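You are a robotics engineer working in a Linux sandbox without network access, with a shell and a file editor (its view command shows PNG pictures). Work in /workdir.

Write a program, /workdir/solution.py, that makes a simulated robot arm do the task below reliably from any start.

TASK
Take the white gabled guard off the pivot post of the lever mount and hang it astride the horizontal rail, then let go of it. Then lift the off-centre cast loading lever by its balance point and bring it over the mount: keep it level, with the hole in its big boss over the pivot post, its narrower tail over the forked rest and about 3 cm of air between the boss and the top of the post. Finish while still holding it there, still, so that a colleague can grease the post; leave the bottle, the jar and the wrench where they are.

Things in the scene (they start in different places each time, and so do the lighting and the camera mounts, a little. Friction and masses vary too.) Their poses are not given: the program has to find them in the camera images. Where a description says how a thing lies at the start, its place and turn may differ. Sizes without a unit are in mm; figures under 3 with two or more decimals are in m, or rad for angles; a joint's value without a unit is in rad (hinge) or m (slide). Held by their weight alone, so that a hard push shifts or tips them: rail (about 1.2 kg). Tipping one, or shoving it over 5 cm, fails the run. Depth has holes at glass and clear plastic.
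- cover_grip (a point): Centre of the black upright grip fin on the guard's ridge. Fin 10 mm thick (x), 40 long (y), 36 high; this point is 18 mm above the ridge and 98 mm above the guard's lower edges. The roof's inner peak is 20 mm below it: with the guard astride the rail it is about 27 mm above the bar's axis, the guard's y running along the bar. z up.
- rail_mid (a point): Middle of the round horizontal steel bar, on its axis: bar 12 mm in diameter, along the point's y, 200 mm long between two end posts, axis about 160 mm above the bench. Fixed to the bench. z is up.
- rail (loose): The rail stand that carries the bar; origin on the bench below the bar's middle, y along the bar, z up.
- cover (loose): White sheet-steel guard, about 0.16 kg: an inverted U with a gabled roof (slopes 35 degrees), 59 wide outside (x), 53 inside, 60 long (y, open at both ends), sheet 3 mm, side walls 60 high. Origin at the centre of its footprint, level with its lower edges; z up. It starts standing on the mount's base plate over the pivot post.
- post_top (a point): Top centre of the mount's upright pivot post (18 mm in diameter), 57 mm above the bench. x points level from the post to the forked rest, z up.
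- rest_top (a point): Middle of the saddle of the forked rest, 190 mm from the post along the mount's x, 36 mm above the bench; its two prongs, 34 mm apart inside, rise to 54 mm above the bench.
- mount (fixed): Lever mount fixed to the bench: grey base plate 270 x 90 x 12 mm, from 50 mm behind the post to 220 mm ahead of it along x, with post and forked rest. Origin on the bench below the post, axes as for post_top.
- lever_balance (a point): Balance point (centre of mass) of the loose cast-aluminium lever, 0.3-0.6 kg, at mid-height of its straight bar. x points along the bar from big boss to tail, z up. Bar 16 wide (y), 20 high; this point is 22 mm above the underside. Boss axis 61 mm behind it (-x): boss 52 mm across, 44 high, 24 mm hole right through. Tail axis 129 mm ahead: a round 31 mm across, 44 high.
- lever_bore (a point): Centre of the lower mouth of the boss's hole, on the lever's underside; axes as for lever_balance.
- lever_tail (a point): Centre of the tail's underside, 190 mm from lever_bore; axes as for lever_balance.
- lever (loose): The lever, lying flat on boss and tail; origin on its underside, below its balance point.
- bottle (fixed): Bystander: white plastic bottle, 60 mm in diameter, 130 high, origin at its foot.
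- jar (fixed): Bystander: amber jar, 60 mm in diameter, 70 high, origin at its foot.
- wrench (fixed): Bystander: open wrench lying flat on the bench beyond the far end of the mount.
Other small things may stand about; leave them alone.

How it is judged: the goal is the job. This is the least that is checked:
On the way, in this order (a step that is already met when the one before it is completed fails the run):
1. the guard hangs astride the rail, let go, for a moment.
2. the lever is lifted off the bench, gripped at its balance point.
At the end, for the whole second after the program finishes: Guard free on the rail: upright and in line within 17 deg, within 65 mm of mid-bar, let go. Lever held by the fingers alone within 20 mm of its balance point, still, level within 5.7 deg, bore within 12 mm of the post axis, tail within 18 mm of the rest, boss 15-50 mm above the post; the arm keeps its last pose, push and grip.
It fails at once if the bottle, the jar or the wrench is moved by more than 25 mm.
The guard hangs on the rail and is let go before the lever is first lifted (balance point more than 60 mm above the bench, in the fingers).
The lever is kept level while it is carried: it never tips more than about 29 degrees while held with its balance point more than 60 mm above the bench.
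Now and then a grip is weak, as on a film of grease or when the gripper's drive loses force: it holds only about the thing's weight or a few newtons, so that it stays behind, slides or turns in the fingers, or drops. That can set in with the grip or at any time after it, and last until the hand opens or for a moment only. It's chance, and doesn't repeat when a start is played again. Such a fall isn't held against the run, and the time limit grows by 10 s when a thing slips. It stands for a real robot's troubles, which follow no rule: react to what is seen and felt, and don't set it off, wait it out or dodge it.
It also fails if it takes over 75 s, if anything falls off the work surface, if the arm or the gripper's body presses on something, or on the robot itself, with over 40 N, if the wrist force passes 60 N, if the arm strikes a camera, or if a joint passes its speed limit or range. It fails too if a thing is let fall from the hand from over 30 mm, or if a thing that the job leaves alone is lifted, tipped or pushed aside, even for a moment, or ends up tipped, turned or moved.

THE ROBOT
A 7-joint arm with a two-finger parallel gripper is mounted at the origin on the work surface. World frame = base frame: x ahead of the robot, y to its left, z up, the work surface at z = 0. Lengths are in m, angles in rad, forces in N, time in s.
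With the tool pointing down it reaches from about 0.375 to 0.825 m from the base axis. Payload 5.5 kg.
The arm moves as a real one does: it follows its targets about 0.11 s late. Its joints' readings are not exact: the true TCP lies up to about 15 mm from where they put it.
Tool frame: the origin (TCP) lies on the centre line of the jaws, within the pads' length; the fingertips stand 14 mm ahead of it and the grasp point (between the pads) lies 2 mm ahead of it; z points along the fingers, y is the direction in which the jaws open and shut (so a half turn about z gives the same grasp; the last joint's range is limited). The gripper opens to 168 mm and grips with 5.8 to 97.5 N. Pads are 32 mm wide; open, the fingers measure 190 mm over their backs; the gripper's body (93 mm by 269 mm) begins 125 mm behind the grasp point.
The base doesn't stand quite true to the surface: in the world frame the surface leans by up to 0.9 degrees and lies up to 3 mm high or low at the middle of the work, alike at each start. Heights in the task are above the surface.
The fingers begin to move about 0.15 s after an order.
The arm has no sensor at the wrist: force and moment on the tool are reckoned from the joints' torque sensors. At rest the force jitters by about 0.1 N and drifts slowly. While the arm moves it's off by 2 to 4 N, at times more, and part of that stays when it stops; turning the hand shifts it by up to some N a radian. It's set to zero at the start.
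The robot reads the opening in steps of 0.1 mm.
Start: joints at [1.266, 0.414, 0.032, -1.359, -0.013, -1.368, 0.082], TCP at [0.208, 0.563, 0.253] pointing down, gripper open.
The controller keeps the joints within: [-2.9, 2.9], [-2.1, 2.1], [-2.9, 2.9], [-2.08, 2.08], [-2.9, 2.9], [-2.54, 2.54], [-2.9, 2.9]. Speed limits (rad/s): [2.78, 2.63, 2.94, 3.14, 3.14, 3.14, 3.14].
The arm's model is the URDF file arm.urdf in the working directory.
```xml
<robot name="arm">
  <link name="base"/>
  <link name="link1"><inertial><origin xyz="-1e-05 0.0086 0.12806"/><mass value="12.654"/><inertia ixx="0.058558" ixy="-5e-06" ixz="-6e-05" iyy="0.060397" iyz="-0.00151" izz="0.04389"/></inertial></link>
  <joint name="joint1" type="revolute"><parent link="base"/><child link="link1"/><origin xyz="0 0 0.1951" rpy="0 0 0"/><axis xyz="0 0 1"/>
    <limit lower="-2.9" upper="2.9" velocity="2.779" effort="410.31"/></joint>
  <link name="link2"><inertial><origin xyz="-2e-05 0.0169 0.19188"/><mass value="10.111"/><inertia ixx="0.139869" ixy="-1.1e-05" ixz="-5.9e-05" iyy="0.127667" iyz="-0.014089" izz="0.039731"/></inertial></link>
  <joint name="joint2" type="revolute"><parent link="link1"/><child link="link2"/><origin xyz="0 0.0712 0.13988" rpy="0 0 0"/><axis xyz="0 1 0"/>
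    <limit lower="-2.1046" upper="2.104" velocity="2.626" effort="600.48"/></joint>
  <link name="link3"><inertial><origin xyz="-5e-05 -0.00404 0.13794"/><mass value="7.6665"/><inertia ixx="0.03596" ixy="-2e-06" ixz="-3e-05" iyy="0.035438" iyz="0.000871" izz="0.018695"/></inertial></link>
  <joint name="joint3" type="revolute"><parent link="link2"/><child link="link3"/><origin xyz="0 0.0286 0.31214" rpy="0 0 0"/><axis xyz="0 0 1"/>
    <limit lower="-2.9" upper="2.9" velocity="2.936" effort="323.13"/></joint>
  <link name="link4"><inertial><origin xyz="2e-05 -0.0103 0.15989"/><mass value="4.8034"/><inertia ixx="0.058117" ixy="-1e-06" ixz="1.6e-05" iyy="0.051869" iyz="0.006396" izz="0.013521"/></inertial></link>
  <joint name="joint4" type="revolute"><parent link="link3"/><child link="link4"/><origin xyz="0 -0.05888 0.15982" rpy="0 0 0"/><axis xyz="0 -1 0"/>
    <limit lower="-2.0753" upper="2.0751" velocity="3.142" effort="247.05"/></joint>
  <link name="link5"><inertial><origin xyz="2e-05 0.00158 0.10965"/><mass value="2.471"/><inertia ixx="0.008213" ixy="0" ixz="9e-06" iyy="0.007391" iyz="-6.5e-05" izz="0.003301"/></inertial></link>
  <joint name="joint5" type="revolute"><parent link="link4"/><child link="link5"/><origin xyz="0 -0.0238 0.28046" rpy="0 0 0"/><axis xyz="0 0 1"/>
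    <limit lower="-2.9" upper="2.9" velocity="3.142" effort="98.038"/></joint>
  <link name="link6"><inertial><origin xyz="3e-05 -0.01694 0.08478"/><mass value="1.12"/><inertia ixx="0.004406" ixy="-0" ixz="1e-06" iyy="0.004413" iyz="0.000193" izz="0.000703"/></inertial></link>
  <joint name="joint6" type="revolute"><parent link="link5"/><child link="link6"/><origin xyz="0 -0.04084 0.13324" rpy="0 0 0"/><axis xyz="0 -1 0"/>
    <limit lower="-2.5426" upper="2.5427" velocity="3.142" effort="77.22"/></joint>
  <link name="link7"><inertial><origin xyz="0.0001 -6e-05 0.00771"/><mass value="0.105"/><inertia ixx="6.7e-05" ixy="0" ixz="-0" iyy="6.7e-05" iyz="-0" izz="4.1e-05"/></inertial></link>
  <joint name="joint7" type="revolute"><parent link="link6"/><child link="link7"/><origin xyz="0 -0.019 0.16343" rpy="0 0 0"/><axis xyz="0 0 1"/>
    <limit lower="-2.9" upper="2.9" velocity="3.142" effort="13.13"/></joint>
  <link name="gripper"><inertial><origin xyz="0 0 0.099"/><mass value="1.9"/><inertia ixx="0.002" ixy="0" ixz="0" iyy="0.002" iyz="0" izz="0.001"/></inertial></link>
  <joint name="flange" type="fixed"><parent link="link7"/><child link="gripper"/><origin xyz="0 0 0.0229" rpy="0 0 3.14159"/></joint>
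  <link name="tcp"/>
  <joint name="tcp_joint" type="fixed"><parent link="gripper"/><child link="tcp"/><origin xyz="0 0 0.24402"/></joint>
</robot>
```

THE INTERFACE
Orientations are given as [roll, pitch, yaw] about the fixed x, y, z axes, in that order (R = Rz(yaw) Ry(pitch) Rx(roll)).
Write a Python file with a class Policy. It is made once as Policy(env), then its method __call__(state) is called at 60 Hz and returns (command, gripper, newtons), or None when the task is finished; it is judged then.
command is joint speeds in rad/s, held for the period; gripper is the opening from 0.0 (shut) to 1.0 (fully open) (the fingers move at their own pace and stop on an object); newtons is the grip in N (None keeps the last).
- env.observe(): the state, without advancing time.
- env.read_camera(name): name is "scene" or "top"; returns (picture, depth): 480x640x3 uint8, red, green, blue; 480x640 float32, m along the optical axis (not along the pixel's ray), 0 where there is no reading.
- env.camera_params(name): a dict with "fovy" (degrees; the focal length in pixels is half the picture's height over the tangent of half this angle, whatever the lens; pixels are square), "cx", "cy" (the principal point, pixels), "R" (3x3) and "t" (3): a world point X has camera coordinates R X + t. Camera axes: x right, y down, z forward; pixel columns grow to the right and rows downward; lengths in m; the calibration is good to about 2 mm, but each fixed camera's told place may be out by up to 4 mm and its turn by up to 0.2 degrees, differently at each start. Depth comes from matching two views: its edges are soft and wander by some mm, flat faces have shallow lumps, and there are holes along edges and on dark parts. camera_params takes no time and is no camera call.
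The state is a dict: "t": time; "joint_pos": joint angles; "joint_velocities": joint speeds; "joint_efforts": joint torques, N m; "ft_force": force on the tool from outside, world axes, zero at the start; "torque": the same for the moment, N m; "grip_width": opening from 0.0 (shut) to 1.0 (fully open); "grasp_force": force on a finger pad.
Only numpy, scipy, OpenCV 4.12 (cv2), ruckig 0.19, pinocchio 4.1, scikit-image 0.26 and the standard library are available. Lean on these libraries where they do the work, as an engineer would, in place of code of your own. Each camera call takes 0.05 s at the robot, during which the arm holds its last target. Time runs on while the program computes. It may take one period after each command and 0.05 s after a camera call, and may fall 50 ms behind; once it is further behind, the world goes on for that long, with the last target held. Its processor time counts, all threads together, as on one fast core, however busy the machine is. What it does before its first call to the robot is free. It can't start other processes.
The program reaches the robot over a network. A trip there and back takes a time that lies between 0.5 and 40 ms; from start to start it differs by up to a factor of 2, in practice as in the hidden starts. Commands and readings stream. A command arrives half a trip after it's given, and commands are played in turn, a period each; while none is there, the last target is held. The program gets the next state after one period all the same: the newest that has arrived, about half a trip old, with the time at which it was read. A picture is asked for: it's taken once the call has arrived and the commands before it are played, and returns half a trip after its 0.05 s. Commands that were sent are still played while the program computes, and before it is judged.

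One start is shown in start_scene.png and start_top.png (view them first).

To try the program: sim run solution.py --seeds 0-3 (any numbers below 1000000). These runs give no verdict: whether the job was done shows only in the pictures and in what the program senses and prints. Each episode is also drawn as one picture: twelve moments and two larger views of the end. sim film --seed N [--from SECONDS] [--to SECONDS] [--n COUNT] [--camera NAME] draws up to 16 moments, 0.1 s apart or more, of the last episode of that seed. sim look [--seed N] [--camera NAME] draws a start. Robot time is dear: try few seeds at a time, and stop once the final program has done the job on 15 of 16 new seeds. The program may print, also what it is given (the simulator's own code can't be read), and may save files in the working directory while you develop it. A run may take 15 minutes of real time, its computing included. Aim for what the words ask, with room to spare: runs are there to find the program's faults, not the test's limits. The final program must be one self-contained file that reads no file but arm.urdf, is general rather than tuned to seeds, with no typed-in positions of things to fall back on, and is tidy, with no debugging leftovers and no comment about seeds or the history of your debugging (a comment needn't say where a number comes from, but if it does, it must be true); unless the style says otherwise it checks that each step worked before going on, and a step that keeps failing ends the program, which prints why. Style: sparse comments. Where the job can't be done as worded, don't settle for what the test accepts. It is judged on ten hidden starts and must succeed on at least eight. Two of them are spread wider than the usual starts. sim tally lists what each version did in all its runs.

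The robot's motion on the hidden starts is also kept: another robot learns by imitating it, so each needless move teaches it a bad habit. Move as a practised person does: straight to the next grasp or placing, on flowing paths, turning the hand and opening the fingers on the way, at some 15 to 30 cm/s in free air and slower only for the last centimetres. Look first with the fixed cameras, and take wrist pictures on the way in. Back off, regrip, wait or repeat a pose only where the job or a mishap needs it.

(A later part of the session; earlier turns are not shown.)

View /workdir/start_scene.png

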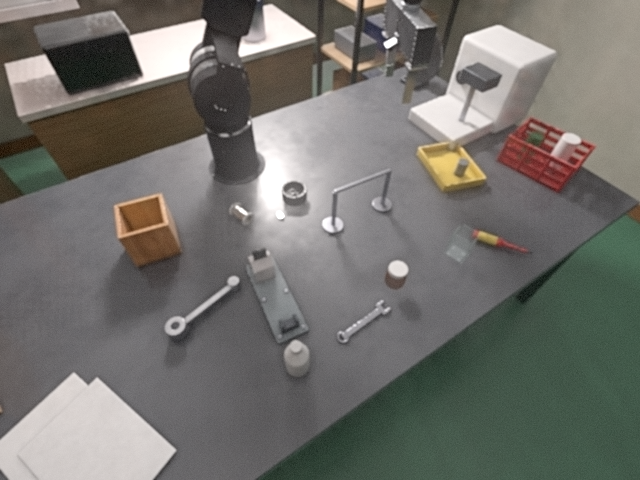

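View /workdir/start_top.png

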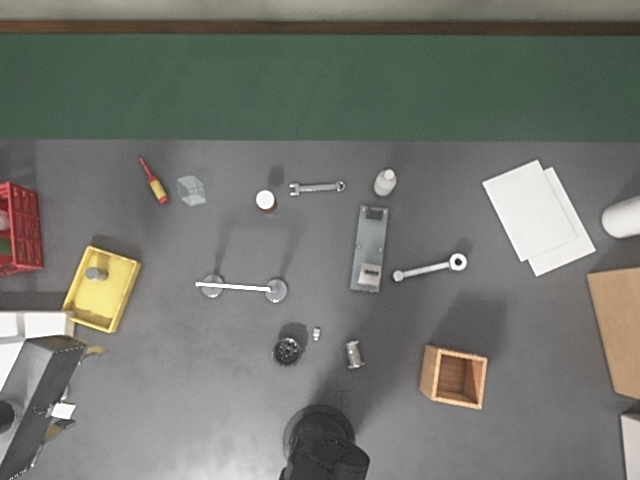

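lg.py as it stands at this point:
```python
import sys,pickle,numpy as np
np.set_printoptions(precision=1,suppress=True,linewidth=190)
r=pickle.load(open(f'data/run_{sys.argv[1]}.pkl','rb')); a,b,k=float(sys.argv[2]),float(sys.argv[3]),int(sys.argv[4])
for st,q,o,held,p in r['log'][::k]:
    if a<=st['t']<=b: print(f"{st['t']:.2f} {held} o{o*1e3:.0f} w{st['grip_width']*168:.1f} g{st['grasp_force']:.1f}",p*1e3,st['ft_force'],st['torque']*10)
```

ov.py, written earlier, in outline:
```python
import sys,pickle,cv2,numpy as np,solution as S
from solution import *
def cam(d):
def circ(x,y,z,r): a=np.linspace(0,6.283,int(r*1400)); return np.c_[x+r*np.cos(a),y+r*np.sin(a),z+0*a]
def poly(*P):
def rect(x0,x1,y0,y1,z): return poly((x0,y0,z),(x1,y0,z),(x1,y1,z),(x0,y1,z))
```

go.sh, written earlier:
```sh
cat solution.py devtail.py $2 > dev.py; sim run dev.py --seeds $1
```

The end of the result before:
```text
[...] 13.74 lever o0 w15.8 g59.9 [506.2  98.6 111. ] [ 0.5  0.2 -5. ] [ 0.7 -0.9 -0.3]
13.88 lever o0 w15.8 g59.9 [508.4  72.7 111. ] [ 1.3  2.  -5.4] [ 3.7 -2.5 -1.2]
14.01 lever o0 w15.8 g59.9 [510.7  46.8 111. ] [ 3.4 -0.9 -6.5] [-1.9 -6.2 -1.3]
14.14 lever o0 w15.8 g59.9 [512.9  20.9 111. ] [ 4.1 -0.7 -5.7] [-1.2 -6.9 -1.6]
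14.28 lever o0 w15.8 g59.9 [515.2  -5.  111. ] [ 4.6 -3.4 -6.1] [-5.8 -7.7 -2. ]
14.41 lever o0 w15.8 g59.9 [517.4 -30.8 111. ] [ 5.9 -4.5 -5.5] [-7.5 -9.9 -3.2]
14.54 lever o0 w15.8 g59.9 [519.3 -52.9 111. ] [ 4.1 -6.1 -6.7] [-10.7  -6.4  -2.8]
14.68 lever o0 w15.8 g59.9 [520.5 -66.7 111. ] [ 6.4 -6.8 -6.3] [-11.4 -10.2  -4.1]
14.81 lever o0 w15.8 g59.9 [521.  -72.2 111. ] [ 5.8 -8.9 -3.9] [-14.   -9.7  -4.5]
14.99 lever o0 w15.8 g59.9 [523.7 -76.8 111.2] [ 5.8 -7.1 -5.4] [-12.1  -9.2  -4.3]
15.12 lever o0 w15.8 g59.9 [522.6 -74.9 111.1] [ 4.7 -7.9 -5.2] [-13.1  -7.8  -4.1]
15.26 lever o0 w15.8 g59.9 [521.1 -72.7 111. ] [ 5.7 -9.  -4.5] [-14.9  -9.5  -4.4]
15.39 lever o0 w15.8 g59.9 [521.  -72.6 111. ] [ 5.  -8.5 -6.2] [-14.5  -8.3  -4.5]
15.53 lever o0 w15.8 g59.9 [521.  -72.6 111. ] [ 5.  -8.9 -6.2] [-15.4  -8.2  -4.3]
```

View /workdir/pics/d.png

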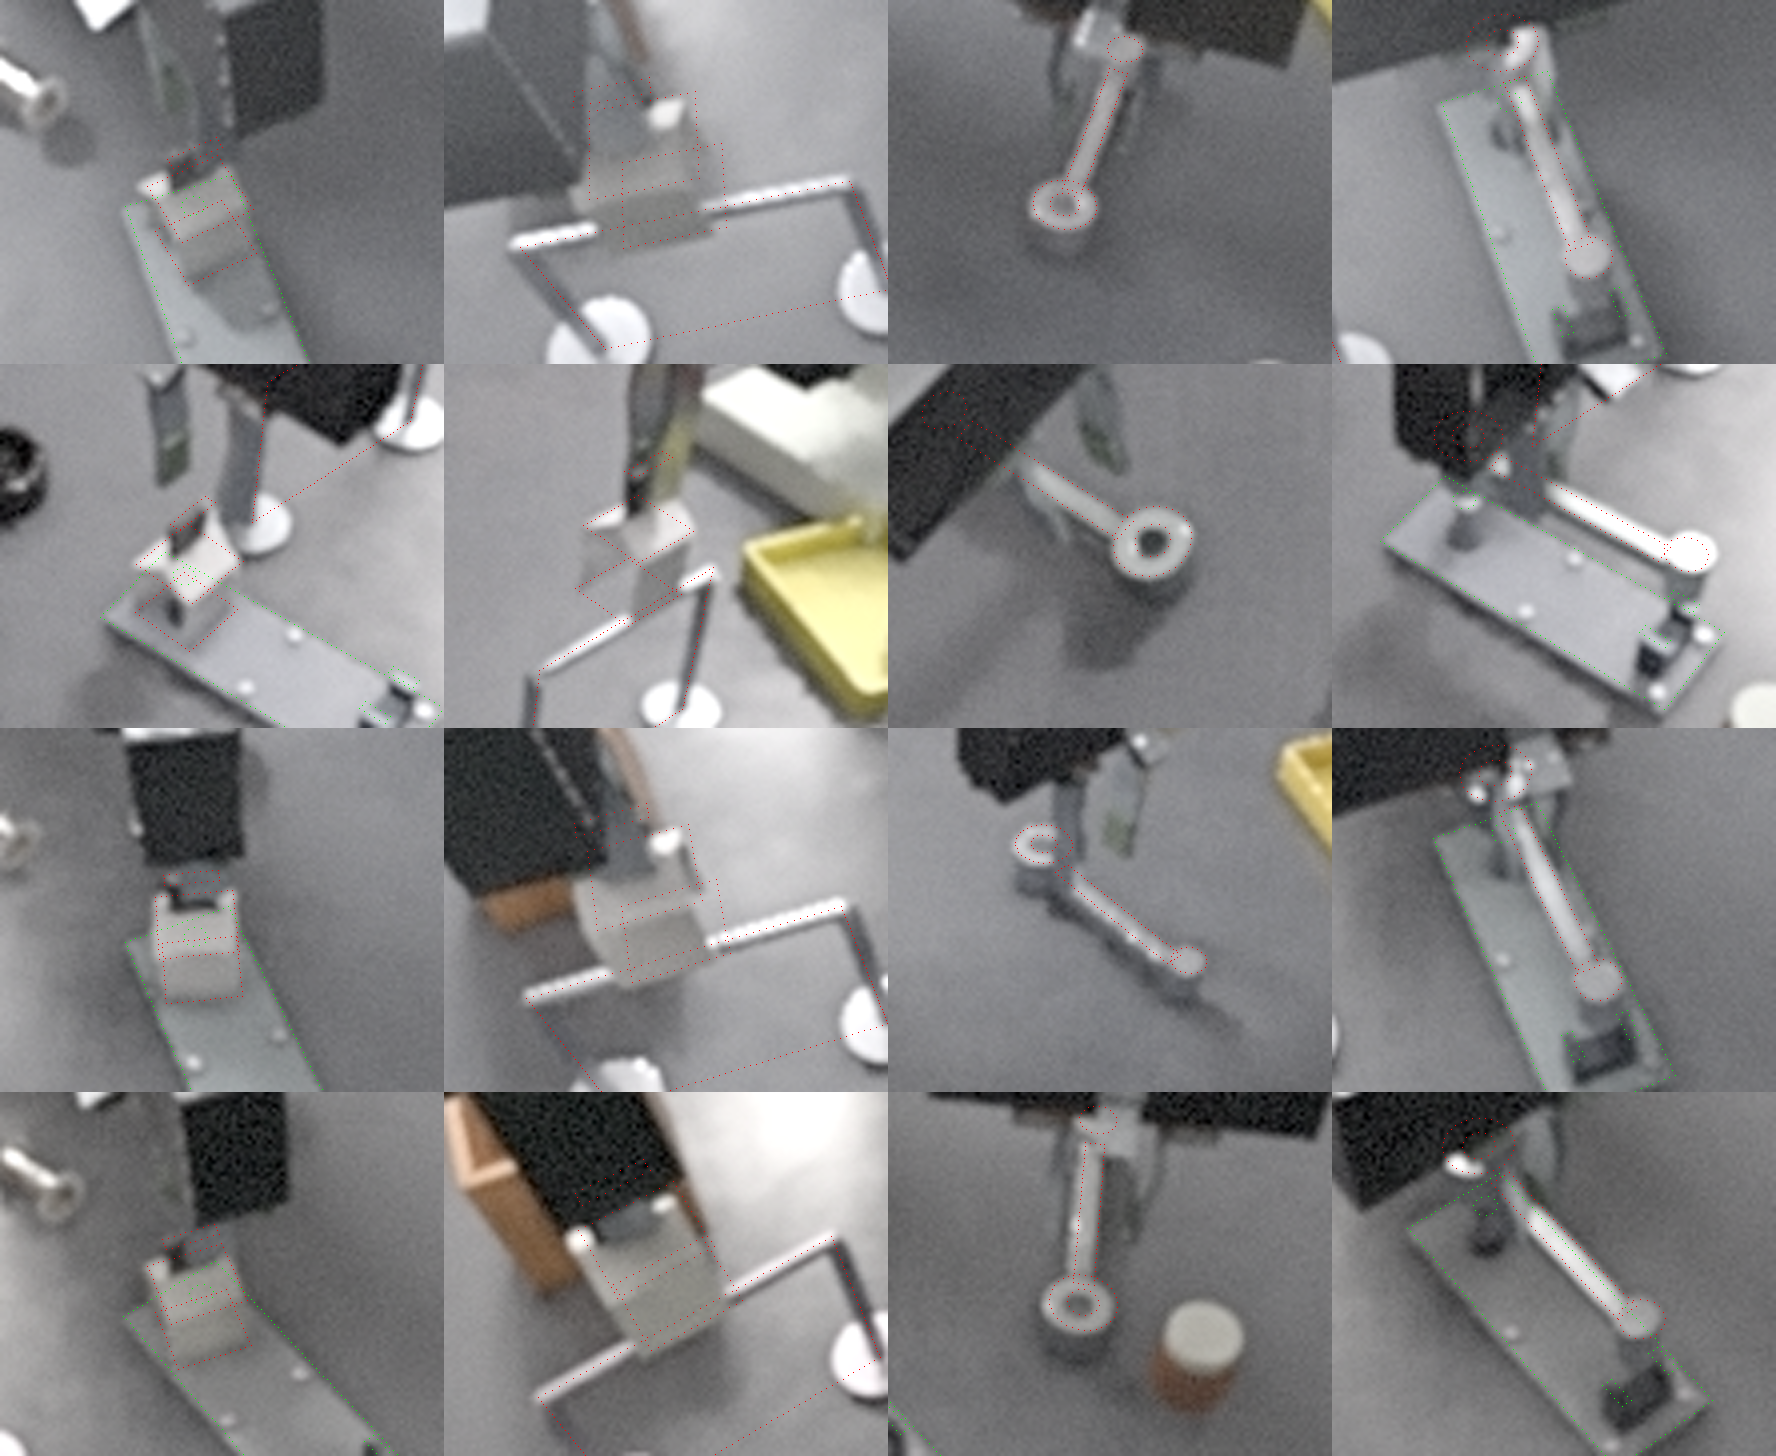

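```bash
cd /workdir; sh go.sh 4-11 | grep -v -e look -e printed -e drawn | cut -c1-200; cat > slips.py <<'E'
import sys,pickle,numpy as np,glob,os
for f in (['data/run_%s.pkl'%h for h in sys.argv[1:]] or sorted(glob.glob('data/run_*.pkl'),key=os.path.getmtime)):
    r=pickle.load(open(f,'rb')); out=[]
    for n,F,w in(('guard',40,10),('lever',60,16)):
        L=[(st['t'],st['grasp_force'],st['grip_width']*168) for st,q,o,h,p in r['log'] if h==n]
        if not L: continue
        L=np.array(L); bad=(L[:,1]<.9*F)|(abs(L[:,2]-w)>.6); bad[:3]=False
        out.append(f'{n} {L[0,0]:.1f}-{L[-1,0]:.1f} bad {bad.sum()} '+(str(L[bad][:5].round(2).tolist()) if bad.any() else ''))
    print(f[-10:-4],*out)
E
python3 slips.py
```

```text
seed 4: ran (16.22 s, 0.15 s of it while the program computed)
  peaks (forces smoothed over 0.04 s; joint_speed as a share of its limit): {'wrist_N': 7.93, 'joint_speed': 0.28}
    id d90341
seed 5: ran (15.03 s, 0.14 s of it while the program computed)
  peaks (forces smoothed over 0.04 s; joint_speed as a share of its limit): {'wrist_N': 8.17, 'joint_speed': 0.5}
    id 860be6
seed 6: ran (16.06 s, 0.14 s of it while the program computed)
  peaks (forces smoothed over 0.04 s; joint_speed as a share of its limit): {'wrist_N': 8.78, 'joint_speed': 0.28}
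    id 480708
seed 7: ran (17.63 s, 0.14 s of it while the program computed)
  peaks (forces smoothed over 0.04 s; joint_speed as a share of its limit): {'wrist_N': 11.02, 'joint_speed': 0.37}
    id fe5d12
seed 8: ran (16.55 s, 0.14 s of it while the program computed)
  peaks (forces smoothed over 0.04 s; joint_speed as a share of its limit): {'wrist_N': 10.95, 'joint_speed': 0.58}
    id 7602e2
seed 9: ran (15.81 s, 0.15 s of it while the program computed)
  peaks (forces smoothed over 0.04 s; joint_speed as a share of its limit): {'wrist_N': 10.79, 'joint_speed': 0.54}
    id 45ec62
seed 10: ran (15.97 s, 0.13 s of it while the program computed)
  peaks (forces smoothed over 0.04 s; joint_speed as a share of its limit): {'wrist_N': 10.59, 'joint_speed': 0.33}
    id 7e8373
seed 11: ran (17.3 s, 0.12 s of it while the program computed)
  peaks (forces smoothed over 0.04 s; joint_speed as a share of its limit): {'wrist_N': 9.49, 'joint_speed': 0.26}
    id 0aa331
8 run
640c0b guard 4.6-7.7 bad 0  lever 12.4-15.4 bad 0 
1338c4 guard 4.0-7.1 bad 0  lever 11.9-15.5 bad 0 
5bc69b guard 4.5-7.7 bad 0  lever 12.8-15.7 bad 0 
4e0cbc guard 4.6-7.7 bad 4 [[4.9, 23.46, 9.88], [4.92, 17.42, 10.0], [4.93, 15.06, 10.0], [4.95, 14.02, 10.0]] lever 12.5-15.6 bad 0 
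480708 guard 4.0-7.5 bad 0  lever 12.3-14.7 bad 0 
d90341 guard 4.6-7.8 bad 0  lever 12.2-14.9 bad 0 
860be6 guard 4.0-7.1 bad 0  lever 11.5-13.7 bad 0 
fe5d12 guard 4.1-7.3 bad 0  lever 12.1-16.3 bad 0 
7e8373 guard 4.3-7.4 bad 0  lever 12.1-14.6 bad 0 
45ec62 guard 4.3-7.2 bad 0  lever 11.6-14.4 bad 6 [[12.42, 45.66, 15.92], [12.43, 32.88, 15.92], [12.45, 27.96, 15.92], [12.47, 25.84, 15.92], [12.48, 24.87, 15.92]]
7602e2 guard 4.0-7.6 bad 0  lever 12.8-15.2 bad 0 
0aa331 guard 4.5-8.3 bad 209 [[4.74, 30.05, 9.88], [4.76, 17.0, 10.0], [4.78, 11.97, 10.0], [4.79, 10.1, 10.0], [4.81, 9.3, 10.0]] lever 13.6-15.9 bad 0
```

```bash
cd /workdir; python3 lg.py 0aa331 4.5 8.6 6; python3 lg.py 45ec62 12.35 12.7 1; cat > inhand.py <<'E'
from ov import *
import glob,os
for f in sorted(glob.glob('data/run_*.pkl'),key=os.path.getmtime):
    r=pickle.load(open(f,'rb')); o=f[-10:-4]
    for s in r['shots']:
        if not s['held']: continue
        c=cam(s['cams']['scene']); T=s['hand']@s['grip']; sh={'guard':guard_shape,'lever':lever_shape}[s['held']]
        p=c.points(T[:3,3],.2)
        p=p[p[:,2]>T[2,3]-(.1 if s['held']=='guard' else .03)]
        q=local(s['hand'],p); p=p[box(q,(0,0,-.04),(.045,.06,.12))>0]
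        F=fit(sh,p,T,(.01,.01,.01,.001,.001,.001) if 0 else (.01,.01,.01,.1,.1,.1),reach=.015)
        o+=f" | {s['held'][0]} {(F-T)[:3,3]*1e3} {np.degrees(pin.log3(F[:3,:3]@T[:3,:3].T))} n{(abs(sh(local(F,p)))<.004).sum()}"
    print(o)
E
python3 inhand.py; python3 ov.py 0aa331 45ec62 7602e2 fe5d12
```

View /workdir/pics/d.png

```text
4.58 guard o0 w9.9 g40.0 [414.8 -82.6 112.1] [-0.1  0.2 11.3] [ 4.9  3.  -0.1]
4.67 guard o0 w9.9 g40.0 [414.8 -82.6 115. ] [-0.1  0.3 10.9] [ 5.4  2.9 -0.2]
4.78 guard o0 w10.0 g12.0 [414.8 -82.6 125.5] [ 1.2 -0.2 -1.9] [ 0.7 -2.3  0.2]
4.88 guard o0 w10.0 g8.6 [414.8 -82.6 143.2] [-0.3  0.1 -2.2] [ 1.   1.  -0.3]
4.97 guard o0 w9.9 g8.6 [414.9 -82.  163.1] [-1.  -1.2 -0.8] [1.4 0.3 0.3]
5.08 guard o0 w1.5 g0.0 [415.9 -77.2 183.1] [-1.8 -0.9  0.4] [ 0.5 -0.5  0.9]
5.17 guard o0 w0.5 g0.0 [418.2 -65.7 203.1] [ 0.3 -2.2  0.8] [-0.5  0.5 -0.5]
5.28 guard o0 w0.5 g0.0 [421.9 -47.4 223.1] [-0.5 -1.7 -0.1] [-1.1  0.4  0.1]
5.38 guard o0 w0.5 g0.0 [426.8 -23.  243.1] [-0.3 -1.   0.9] [-0.4  0.3 -0.1]
5.47 guard o0 w0.5 g0.0 [432.3   4.3 262.9] [-0.2 -1.2  0.9] [ 0.2  0.2 -0. ]
5.58 guard o0 w0.5 g0.0 [437.9  31.7 279.5] [-0.4 -1.1  0.4] [ 0.7 -0.1  0.2]
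5.67 guard o0 w0.5 g0.0 [443.4  59.2 288.2] [-0.1 -1.5  1.2] [ 0.8  0.3 -0.1]
5.78 guard o0 w0.5 g0.0 [449.   86.6 290.1] [-0.8 -0.6  3.3] [ 1.3 -0.   0.4]
5.88 guard o0 w0.5 g0.0 [454.5 114.  290.1] [ 0.2 -1.8  1.7] [ 1.4  0.2 -0.2]
5.97 guard o0 w0.5 g0.0 [460.1 141.5 290.1] [-0.1  0.1  0.9] [0.9 0.3 0.1]
6.08 guard o0 w0.5 g0.0 [465.7 168.9 290.1] [-1.4 -0.2  0.9] [ 0.9 -0.   0.7]
6.17 guard o0 w0.5 g0.0 [471.2 196.4 290.1] [ 1.  -0.5  1.4] [ 1.2  0.4 -0.6]
6.28 guard o0 w0.5 g0.0 [476.8 223.8 290.1] [-0.7 -1.1  2.3] [1.8 0.1 0.4]
6.38 guard o0 w0.5 g0.0 [482.3 251.3 290.1] [ 0.9 -0.9  0.6] [ 0.8  0.4 -0.6]
6.47 guard o0 w0.5 g0.0 [487.9 278.7 290.1] [ 0.1 -0.5  0.4] [ 0.6  0.2 -0.1]
6.58 guard o0 w0.5 g0.0 [493.4 306.2 290.1] [ 0.7 -1.4  0.4] [ 0.7  0.3 -0.3]
6.67 guard o0 w0.5 g0.0 [499.  333.5 290.1] [ 0.1 -1.5  0.1] [0.7 0.2 0.1]
6.78 guard o0 w0.5 g0.0 [504.  358.6 290.1] [ 0.4 -0.5  0.8] [ 1.   0.2 -0.1]
6.88 guard o0 w0.5 g0.0 [507.9 377.8 290.1] [1.3 0.6 1.2] [ 1.8  0.2 -0.5]
6.97 guard o0 w0.5 g0.0 [510.4 390.2 288.6] [0.7 0.7 0.8] [ 2.2 -0.  -0. ]
7.08 guard o0 w0.5 g0.0 [511.6 395.8 285.8] [1.1 1.  1.1] [ 2.2 -0.3 -0.1]
7.17 guard o0 w0.5 g0.0 [511.8 396.8 285.1] [-0.2  0.3  1. ] [ 2.2 -0.2  0.4]
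7.33 guard o0 w0.5 g0.0 [506.4 396.7 283.8] [ 0.5 -0.4  0.9] [ 0.8  0.3 -0.3]
7.42 guard o0 w0.5 g0.0 [506.6 396.7 280.5] [ 0.8 -0.9  1.2] [ 1.1  0.2 -0.2]
7.53 guard o0 w0.5 g0.0 [507.1 396.7 271.5] [ 0.2 -1.7  2.2] [ 0.1  0.9 -0.1]
7.62 guard o0 w0.5 g0.0 [508.  396.7 258. ] [ 1.  -0.9  3.1] [ 1.4  0.1 -0.2]
7.72 guard o0 w0.5 g0.0 [508.9 396.7 243. ] [ 1.  -0.7  0.8] [ 0.6  0.2 -0.4]
7.83 guard o0 w0.5 g0.0 [509.8 396.7 228. ] [ 2.1 -0.4 -0.1] [ 0.3  0.5 -1.1]
7.92 guard o0 w0.5 g0.0 [510.6 396.8 213.5] [0.9 0.2 2. ] [ 1.3  0.5 -0.5]
8.03 guard o0 w0.5 g0.0 [511.3 396.8 202.1] [ 0.5 -0.5  0.6] [ 0.8  0.2 -0.2]
8.12 guard o0 w0.5 g0.0 [511.7 396.8 196.3] [ 1.5 -1.6 -0. ] [ 1.4  0.5 -0.6]
8.22 guard o0 w0.5 g0.0 [511.8 396.8 195.1] [ 1.1 -1.3 -0.3] [ 1.   0.4 -0.3]
8.32 None o35 w0.5 g0.0 [511.8 396.8 195.1] [ 1.2 -2.1  0.8] [ 1.2  0.3 -0.3]
8.43 None o35 w0.5 g0.0 [511.8 396.8 195.1] [ 0.3 -1.6  0.6] [0.9 0.1 0.2]
8.53 None o50 w14.1 g0.0 [511.8 396.8 195.1] [ 0.3 -1.2  0.4] [0.7 0.  0. ]
12.35 lever o0 w15.8 g60.0 [503.4 205.4 111. ] [-5.1  1.4 -2.1] [-0.  -2.1  4.8]
12.37 lever o0 w15.8 g60.0 [503.4 202.7 111. ] [-5.6  0.9 -0.9] [ 1. -3.  5.]
12.38 lever o0 w15.8 g60.0 [503.4 200.  111. ] [-5.8  0.1 -2.9] [-0.3 -1.8  4.7]
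12.40 lever o0 w15.8 g60.0 [503.4 197.4 111. ] [-6.2  0.3 -3.4] [-0.7 -1.5  5.1]
12.42 lever o0 w15.9 g45.7 [503.3 194.7 111. ] [-6.8 -0.3 -2.2] [ 1.  -2.   4.3]
12.43 lever o0 w15.9 g32.9 [503.3 192.  111. ] [-5.6 -1.  -2.9] [ 0.4 -2.1  4.4]
12.45 lever o0 w15.9 g28.0 [503.3 189.4 111. ] [-6.4  1.  -3.4] [-1.2 -1.4  5.7]
12.47 lever o0 w15.9 g25.8 [503.3 186.7 111. ] [-6.3  0.7 -2.7] [-0.4 -2.   5.5]
12.48 lever o0 w15.9 g24.9 [503.2 184.  111. ] [-6.7 -0.4 -2.3] [ 0.4 -2.   5.3]
12.50 lever o0 w15.9 g24.4 [503.2 181.4 111. ] [-6.5 -0.8 -3.5] [-0.6 -1.4  5.1]
12.52 lever o0 w15.8 g60.0 [503.2 178.7 111. ] [-6.6 -1.  -4.8] [-1.3  1.5  4.2]
12.53 lever o0 w15.8 g60.0 [503.2 176.  111. ] [-6.3 -1.3 -4.4] [-0.5 -0.7  4.8]
12.55 lever o0 w15.8 g60.0 [503.2 173.4 111. ] [-4.7 -0.1 -4.8] [-1.2 -0.1  3.8]
12.57 lever o0 w15.8 g60.0 [503.1 170.7 111. ] [-6.   0.4 -3. ] [ 0.5 -1.3  5.3]
12.58 lever o0 w15.8 g60.0 [503.1 168.  111. ] [-6.1 -0.8 -4.2] [-0.8  0.   4.5]
12.60 lever o0 w15.8 g60.0 [503.1 165.3 111. ] [-7.   0.3 -5.7] [-2.  -0.1  5.9]
12.62 lever o0 w15.8 g60.0 [503.1 162.7 111. ] [-7.  -0.5 -5.2] [-1.4 -0.5  5.6]
12.63 lever o0 w15.8 g60.0 [503. 160. 111.] [-6.8 -1.7 -4.2] [ 0.3 -1.2  5.4]
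12.65 lever o0 w15.8 g60.0 [503.  157.3 111. ] [-6.5 -1.1 -4. ] [ 0.3 -1.4  5.6]
12.67 lever o0 w15.8 g60.0 [503.  154.7 111. ] [-6.2 -0.9 -4.5] [-0.1 -1.4  5.5]
12.68 lever o0 w15.8 g60.0 [503. 152. 111.] [-5.  -1.2 -4.7] [-0.2 -1.   4.4]
12.70 lever o0 w15.8 g60.0 [502.9 149.3 111. ] [-4.7 -1.  -2.9] [ 1.3 -1.4  4.2]
640c0b | g [11.4 -4.9  1.5] [-1.5  5.8 -3.1] n614 | l [-0.7  2.7 -1.7] [ 3.1 -0.5 -1.5] n314 | l [-1.4 -0.5 -1.5] [ 1.  -0.6 -0.3] n322
1338c4 | g [9.5 4.8 3.5] [ 2.3  5.7 -0.2] n326 | l [ 5.6  2.3 -3.4] [8.5 0.5 0.1] n313 | l [ 4.7  3.7 -3.9] [11.   0.5  0. ] n285
5bc69b | g [ 8.7 -5.2  4.7] [-3.9  5.8 -3.2] n556 | l [ 3.3  1.1 -1.2] [ 0.9 -0.1  0.5] n254 | l [ 4.2  1.4 -3.4] [-1.9 -0.2 -1. ] n256
4e0cbc | g [ 6.9 -3.7  1.3] [-4.8  5.9 -2.3] n546 | l [-0.   3.3 -0.6] [ 9.9 -2.2 -0.3] n275 | l [-1.1  4.   2.9] [2.8 0.9 0.1] n255
480708 | g [ 9.9 -3.8  4.7] [ 0.1  3.8 -2.1] n623 | l [-0.6  6.7 -1.2] [5.9 0.3 0.2] n318 | l [ 1.5  5.7 -0.9] [ 4.4  0.3 -0. ] n316
d90341 | g [9.  5.9 4. ] [2.  4.7 0. ] n389 | l [ 5.2  0.1 -3.7] [ 1.1 -2.5  0.4] n246 | l [ 3.9  0.6 -1.5] [ 5.2 -3.   0.1] n266
860be6 | g [  7.9 -10.8   3.9] [2.8 5.3 1. ] n480 | l [ 7.   1.1 -0.1] [ 3.2 -1.4  0.6] n274 | l [ 5.6  2.2 -0.3] [ 3.6 -1.2  0. ] n310
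fe5d12 | g [5.9 4.1 2.6] [ 1.5  2.9 -0.6] n423 | l [ 6.9  3.2 -1.5] [ 3.9 -1.6 -1. ] n364 | l [ 6.3  4.1 -1.8] [ 3.4 -1.4 -0.7] n344
7e8373 | g [ 6.8 -0.   5. ] [5.  2.9 4. ] n373 | l [4.  4.6 0.9] [ 2.5 -0.1 -0.8] n270 | l [ 3.9  4.2 -0. ] [ 2.8 -1.  -0.5] n257
45ec62 | g [ 5.7 -6.   2.1] [ 2.1  2.2 -1.4] n571 | l [11.4  2.2 -4.1] [-2.9  0.6  0.6] n389 | l [10.7  5.3 -5.6] [-0.2  0.1 -0.3] n400
7602e2 | g [ 6.9 -7.9  1.9] [-0.8  2.1 -1.5] n675 | l [10.4  6.  -2.3] [ 4.6  0.2 -1.3] n356 | l [10.1  4.8 -1.7] [ 1.   0.  -0.6] n368
0aa331 | g [-2.1  8.   1.9] [ 1.6  1.4 -1.9] n14 | l [-0.8  7.5  4.2] [ 0.3  4.9 -4.3] n266 | l [-0.4 -0.7  0.3] [ 9.3  0.9 -1. ] n278
```

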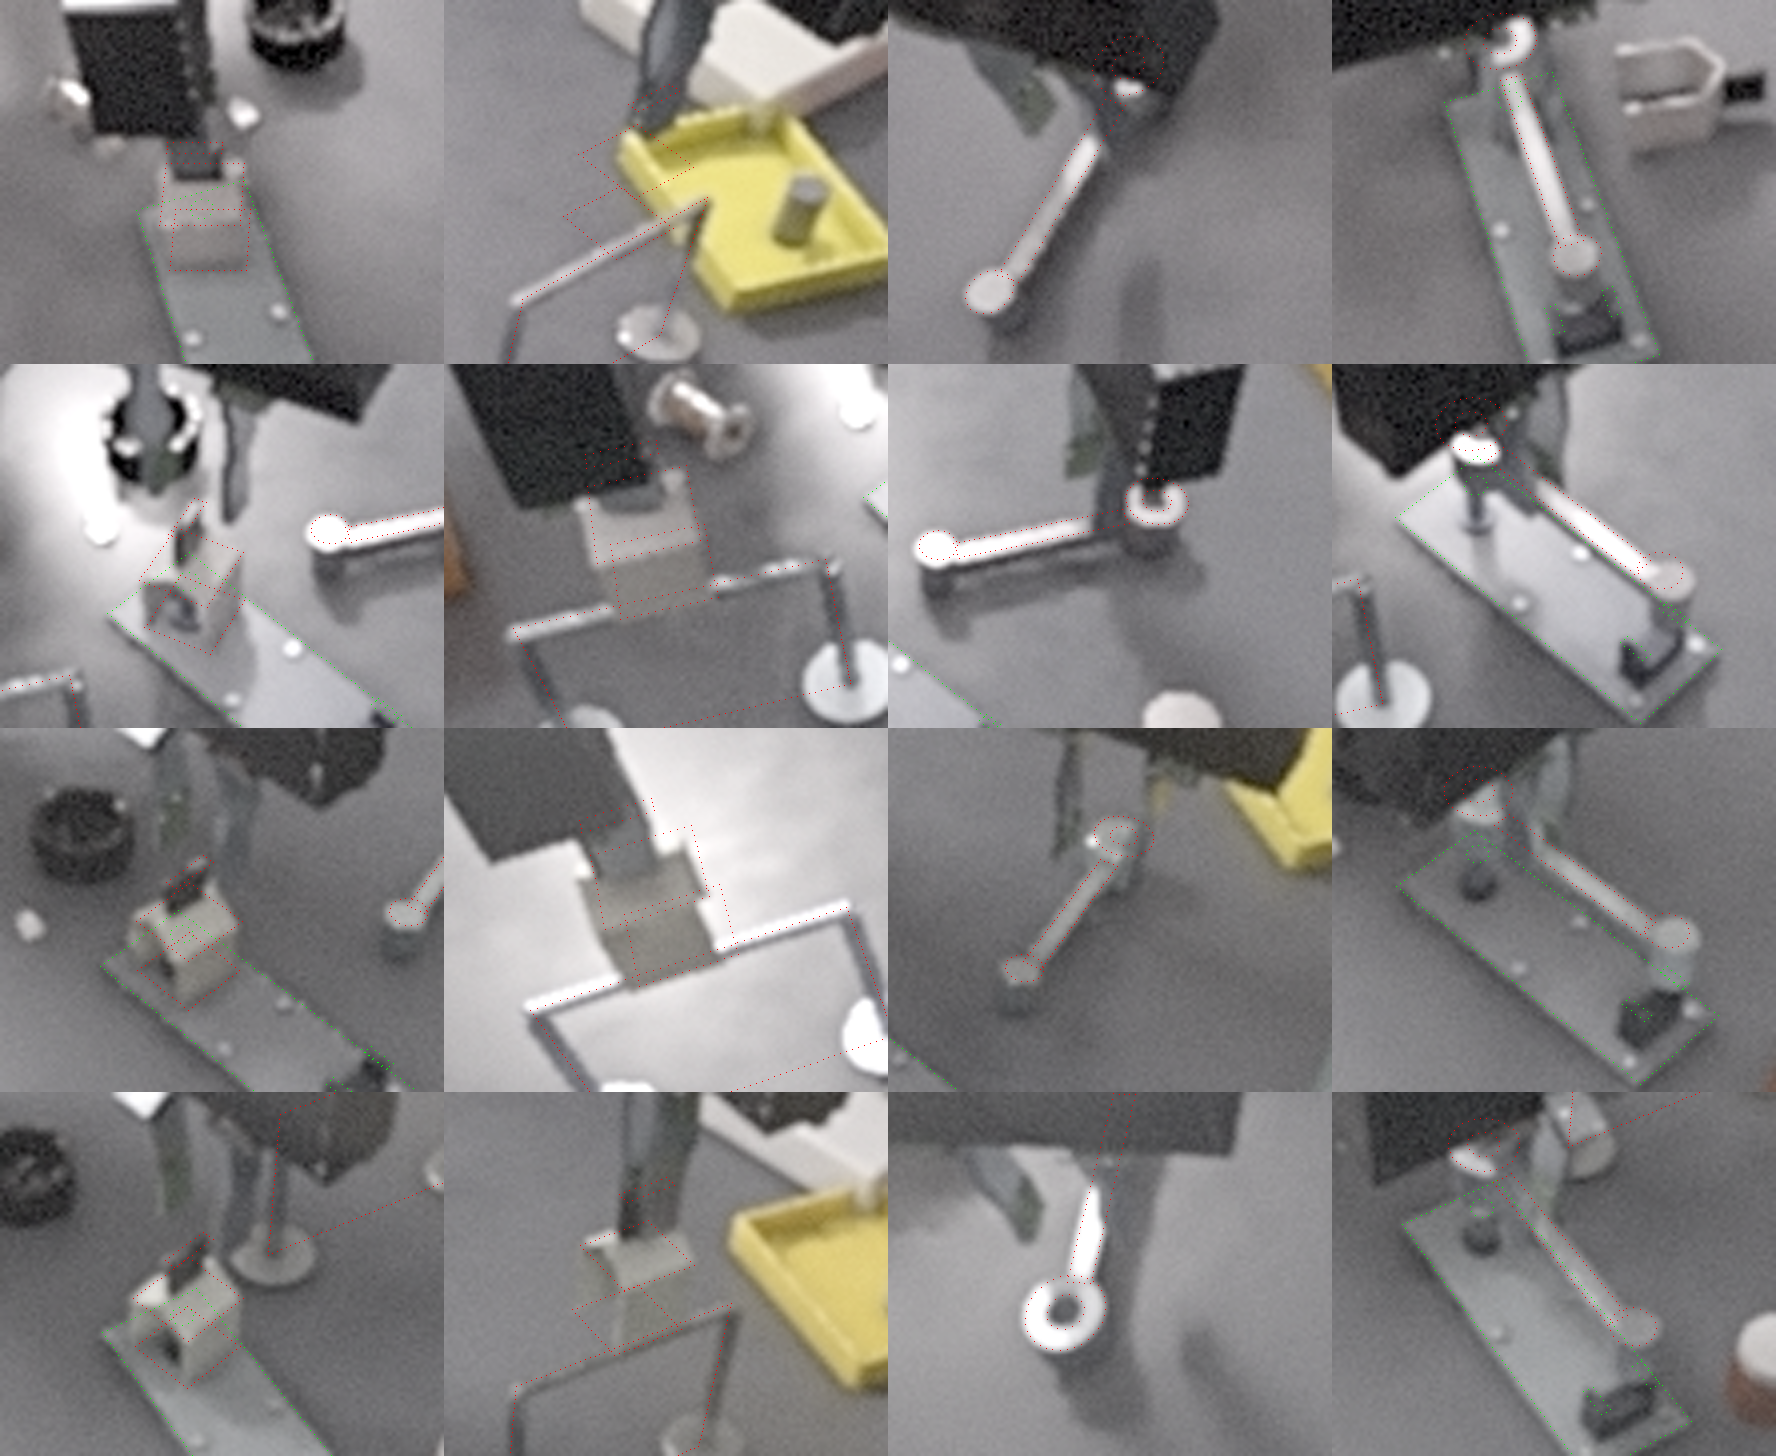

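```bash
cd /workdir; cat > edge.py <<'E'
from ov import *
from scipy.ndimage import map_coordinates
def outline(*corners):
    parts=[]
    for a,b in zip(corners,corners[1:]+corners[:1]):
        p=np.linspace(a,b,int(np.linalg.norm(np.subtract(a,b))/.004)+2); parts.append(np.stack([p[:-1],p[1:]],1))
    return np.vstack(parts)
def rectangle(x0,x1,y,z): return outline((x0,-y,z),(x1,-y,z),(x1,y,z),(x0,y,z))
def ring(x,d,z): return outline(*[(x+d/2*np.cos(a),d/2*np.sin(a),z) for a in np.arange(0,2*np.pi,.005/d)])
LE=np.vstack([ring(x,d,z) for x,d in((-.061,.052),(-.061,.024),(.129,.031)) for z in(-.022,.022)]+[rectangle(-.04,.12,.008,z) for z in(-.01,.01)])
ME=np.vstack([rectangle(-.05,.22,.045,0),rectangle(-.05,.22,.045,.012),ring(0,.018,.057)])
HE=np.vstack([rectangle(-.029,.029,.1345,z) for z in(0,.1)]+[outline((x,y,0),(x,y,.1))[:25] for x in(-.029,.029) for y in(-.1345,.1345)])
def sharpen(c,shape,edges,T,span=(.008,.008,.04),ret=False):
    ends=apply(T,edges); mid=ends.mean(1)
    ray=c.origin-mid; ray/=np.linalg.norm(ray,axis=1,keepdims=True)
    probes=mid[:,None]+ray[:,None]*np.arange(.001,.07,.004)[:,None]
    vis=(shape(local(T,probes.reshape(-1,3))).reshape(len(mid),-1)>-.0002).all(1)
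    uv,z=c.project(mid)
    seen=map_coordinates(c.depth,uv.T[::-1],order=0)
    vis&=(seen==0)|(seen>z-.03)
    ends,mid,uv=ends[vis],mid[vis],uv[vis]
    t=c.project(ends[:,1])[0]-c.project(ends[:,0])[0]; L=np.linalg.norm(t,axis=1); n=t[:,::-1]*(1,-1)/L[:,None]
    off=np.arange(-6,6.01,.125)
    g=cv2.cvtColor(c.picture,cv2.COLOR_RGB2GRAY).astype(np.float32)
    xy=(uv[:,None]+n[:,None]*off[:,None]).astype(np.float32)
    prof=cv2.remap(g,xy[...,0],xy[...,1],cv2.INTER_CUBIC)
    grad=abs(prof[:,8:]-prof[:,:-8]); grad=grad/(grad.max(1,keepdims=True)+10)*L[:,None]
    piv=mid.mean(0)
    def mv(x): return pose(piv+(x[0],x[1],0),x[2]*UP)@pose(-piv)
    J=np.array([((c.project(apply(mv(d*1e-3),mid))[0]-uv)*n).sum(1)/1e-3 for d in np.eye(3)])
    best=np.zeros(3); span=np.array(span)
    for scale in(1,.25):
        X=best+lattice((-1,-1,-1),(1,1,1),.25)*span*scale
        k=((X@J)*8+44).round().astype(int).clip(0,88)
        sc=grad[np.arange(len(grad)),k].sum(1)/L.sum()
        best=X[np.argmax(sc-.02*((X/span)**2).sum(1))]
    return (mv(best)@T,sc.max(),vis.sum()) if ret else mv(best)@T
def dd(A,B): return np.r_[(A-B)[:2,3]*1e3,np.degrees(pin.log3(A[:3,:3]@B[:3,:3].T)[2])]
if __name__=='__main__':
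  import glob,os
  tiles=[]
  for f in sorted(glob.glob('data/run_*.pkl'),key=os.path.getmtime):
    r=pickle.load(open(f,'rb')); S=r['shots']; s=S[0]; o=f[-10:-4]
    for n,sh,E in(('mount',mount_shape,ME),('lever',lever_shape,LE)):
        for cn in('scene','top'):
            T,sc,k=sharpen(cam(s['cams'][cn]),sh,E,s['poses'][n],ret=True); o+=f" {n[0]}{cn[0]} {dd(T,s['poses'][n])} {sc:.2f}"
    print(o); o='       '
    for s in S[3:]:
        T,sc,k=sharpen(cam(s['cams']['scene']),mount_shape,ME,s['poses']['mount'],ret=True); o+=f" m {dd(T,s['poses']['mount'])} {sc:.2f}"
    M=T
    for s in S[4:]:
        G=s['hand']@s['grip'];T,sc,k=sharpen(cam(s['cams']['scene']),lever_shape,LE,G,(.012,.012,.04),ret=True); o+=f" L {dd(T,G)} {sc:.2f}"
    print(o,'BORE',local(M,apply(T,(-.061,0,-.022)))*1e3); o='        hand'
    tiles.append(tile(cam(s['cams']['scene']),s['hand'][:3,3]+(.03,0,-.04),{'lever':T,'mount':M}))
    for s in S[1:5]:
        G=s['hand']@pose(-HOUSING_TOP*UP);T,sc,k=sharpen(cam(s['cams']['scene']),housing_shape,HE,G,(.008,.008,.02),ret=True); o+=f" {dd(T,G)} {sc:.2f}"
    print(o)
  cv2.imwrite('pics/d.png',np.vstack([np.hstack(tiles[i:i+4]) for i in range(0,12,4)]))
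E
OMP_NUM_THREADS=1 python3 edge.py
```

View /workdir/pics/d.png

```text
640c0b ms [-1.5 -1.8  0.1] 0.48 mt [ 0.  -0.5 -0. ] 0.65 ls [-0.5 -5.  -0.1] 0.60 lt [ 1.4 -1.6 -0.6] 0.61
        m [-1.  -1.7  0.1] 0.52 m [-0.5 -1.3  0.1] 0.45 m [ 0.4 -2.   0.3] 0.47 L [-1.5 -1.5 -0. ] 0.54 L [-2.3 -2.5  0.3] 0.53 BORE [-2.1 -0.2 87.1]
        hand [-0.5 -1.   0.1] 0.55 [-1.5  0.1 -0.9] 0.59 [-0.6 -1.1  0.4] 0.57 [-1.   0.  -0.1] 0.58
1338c4 ms [ 0.9 -2.4 -0.9] 0.49 mt [ 2.4  2.3 -1. ] 0.73 ls [ 1.5 -1.5 -0. ] 0.55 lt [ 0.   1.  -0.1] 0.60
        m [ 1.3 -1.3 -1.1] 0.50 m [ 1.1 -0.6  0.7] 0.46 m [ 0.5 -0.7  0.1] 0.45 L [ 3.   2.3 -0. ] 0.43 L [ 2.2  3.1 -0.1] 0.43 BORE [ 3.   3.8 86.6]
        hand [-1.  -1.4 -0.2] 0.53 [ 0.6 -2.4 -0.3] 0.50 [-1.4  0.1 -0.4] 0.57 [-0.5 -1.5 -0. ] 0.63
5bc69b ms [-1.9  0.2 -0.1] 0.57 mt [-1.  -0.6 -0.3] 0.74 ls [ 0.5 -4.5 -0.1] 0.50 lt [-0.5 -1.4 -0.3] 0.57
        m [-1.9  0.2 -0.1] 0.59 m [-0.8  0.5 -0.3] 0.54 m [-2.8  1.  -0.3] 0.54 L [ 1.5  0.9 -0.1] 0.55 L [ 2.3  0.3 -0.3] 0.54 BORE [ 5.  -0.3 87.3]
        hand [-0.7  2.5 -0.4] 0.60 [ 1.5  0.4 -0.6] 0.58 [-0.5 -1.5  0.1] 0.62 [-0.  -1.   0.1] 0.52
4e0cbc ms [-2.1 -2.2  0.1] 0.60 mt [ 2.  -0.9  0.3] 0.74 ls [-0.5 -1.5 -0.3] 0.57 lt [ 2.5 -0.  -0.1] 0.61
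        m [-1.7 -2.9  0.3] 0.63 m [-1.1 -2.7  0.1] 0.58 m [-1.7 -3.   0.3] 0.58 L [-1.5  0.6  0.1] 0.56 L [-2.2  0.9 -0.1] 0.52 BORE [-1.5  4.1 87.1]
        hand [ 1.5  0.  -0.1] 0.48 [ 1.  -0.6 -0.7] 0.54 [-0.  -1.   0.1] 0.56 [-0.5  2.  -0.1] 0.56
480708 ms [-1.7  0.8 -0.7] 0.52 mt [ 0.7  1.6 -0.9] 0.75 ls [ 0.5 -6.  -0.1] 0.42 lt [ 2.5 -1.5 -0.1] 0.57
        m [-1.3  0.4 -0.6] 0.54 m [-1.6  0.8 -0.7] 0.51 m [-1.1  0.8 -0.7] 0.51 L [ 0.7 -0.4  0.4] 0.38 L [-0.8 -0.8 -0. ] 0.38 BORE [ 1.   0.5 86.6]
        hand [-1.1 -1.6  0.3] 0.41 [-0.5  0.1 -0.1] 0.51 [-2.1  1.   0.1] 0.55 [-1.5  2.  -0.1] 0.51
d90341 ms [ 2.  0. -0.] 0.52 mt [ 0.5  1.7 -0.1] 0.76 ls [-0.5 -2.   0.1] 0.47 lt [ 0.5  1.5 -0. ] 0.56
        m [-0.6 -0.2  0.1] 0.59 m [-1.7  0.   0.3] 0.50 m [ 1.4 -0.8  0.1] 0.50 L [ 0.8  1.5 -0. ] 0.59 L [0.  1.5 0. ] 0.59 BORE [-1.4  0.6 87.2]
        hand [-5.5  2.6 -0.1] 0.55 [-1. -1. -0.] 0.54 [-0.5  0.6 -0.9] 0.56 [-0.5  0.  -0. ] 0.53
860be6 ms [-0.6 -4.5  1.1] 0.43 mt [-0.4 -1.2  1. ] 0.69 ls [-0.7 -1.7  1.1] 0.54 lt [ 0.9 -0.5  0.3] 0.62
        m [-0.9 -4.7  1.1] 0.46 m [-0.2 -0.3  1. ] 0.48 m [ 0.  -0.2  0.7] 0.48 L [ 0.9  0.5 -0.7] 0.39 L [ 0.1  1.9 -0.6] 0.40 BORE [-0.3  1.7 87.1]
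        hand [-1.3  0.7 -0.5] 0.52 [-4.9  0.7 -0.1] 0.45 [ 1.8 -1.1  0.8] 0.53 [ 0.9 -2.5  0.2] 0.50
fe5d12 ms [-1.8  1.5 -0.3] 0.50 mt [-1.9  1.7 -0.1] 0.74 ls [-1.5 -1.   0.3] 0.50 lt [-0.1  2.4 -0.4] 0.71
        m [-0.8  1.1 -0.4] 0.53 m [-1.   2.7 -0.7] 0.51 m [-0.8  1.5 -0.3] 0.49 L [ 3.  -0.8 -0. ] 0.43 L [ 3.6 -0.4  0.6] 0.40 BORE [ 6.1 -2.1 88. ]
        hand [ 1.5 -1.9 -0.2] 0.48 [-2.  -1.5  0.1] 0.53 [-0.5  0.4  0.2] 0.55 [-0.5  0.  -0. ] 0.50
7e8373 ms [-2.4  0.3 -0.1] 0.48 mt [-1.5  1.   0. ] 0.64 ls [ 0.5 -1.   0.1] 0.52 lt [0.5 3.  0. ] 0.60
        m [-1.1 -0.7  0.1] 0.52 m [-0.8  0.5 -0.3] 0.46 m [ 0.1  0.2 -0.1] 0.47 L [3.  1.5 0. ] 0.40 L [0.7 2.  0.4] 0.42 BORE [ 0.5  1.4 86.9]
        hand [-1.5 -1.   0.1] 0.53 [-2.  -2.   0.1] 0.53 [ 0.1  0.1 -0.6] 0.52 [ 0.6  1.5 -0.1] 0.49
45ec62 ms [-2.  -1.6  0.3] 0.48 mt [-0.6  1.3 -0.3] 0.75 ls [ 0.3 -3.5  0.6] 0.49 lt [-0.1 -0.9  0.6] 0.65
        m [-0.5 -2.6 -0.3] 0.50 m [-2.8  1.9 -0.7] 0.48 m [-2.4  1.6 -0.3] 0.48 L [11.2  0.8  0. ] 0.43 L [ 9.   1.1 -0.4] 0.43 BORE [12.2 -2.5 87.3]
        hand [ 1.  -2.1  0.3] 0.51 [-3.5  0.8 -0.4] 0.51 [-0.5 -0.5  0. ] 0.60 [-0.5  2.  -0.1] 0.56
7602e2 ms [-2.  -1.1 -0.7] 0.42 mt [-0.   2.9 -0.7] 0.69 ls [ 0.4 -7.   0.3] 0.47 lt [ 1.4 -1.5  0.4] 0.68
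        m [-0.  -0.2 -0.9] 0.46 m [ 0.  -0.8 -0.7] 0.38 m [-2.5 -1.  -0.9] 0.38 L [ 8.3 -0.7  1. ] 0.43 L [ 7.5 -0.5  0.7] 0.44 BORE [11.3 -2.9 87.1]
        hand [-0.5 -1.9 -0.3] 0.50 [-0.1  0.4 -0.6] 0.50 [-2.  -0.6  0.1] 0.59 [-0.9  0.1 -0.4] 0.53
0aa331 ms [1.5 0.  0. ] 0.53 mt [ 0.5 -0.2  0.1] 0.74 ls [ 0.6  2.1 -0.3] 0.52 lt [ 0.   1.5 -0. ] 0.64
        m [ 1.5 -0.5  0. ] 0.53 m [ 1.4 -0.3  0.1] 0.53 m [ 1.3 -1.   0.3] 0.51 L [-2.9 -0.5 -0.3] 0.64 L [-1.5 -0.9  0.1] 0.65 BORE [-2.2 -0.1 86.9]
        hand [-1.   0.  -0.1] 0.59 [-1.5 -1.  -0. ] 0.52 [-1.  0.  0.] 0.61 [-0.  -2.6  0.3] 0.61
```

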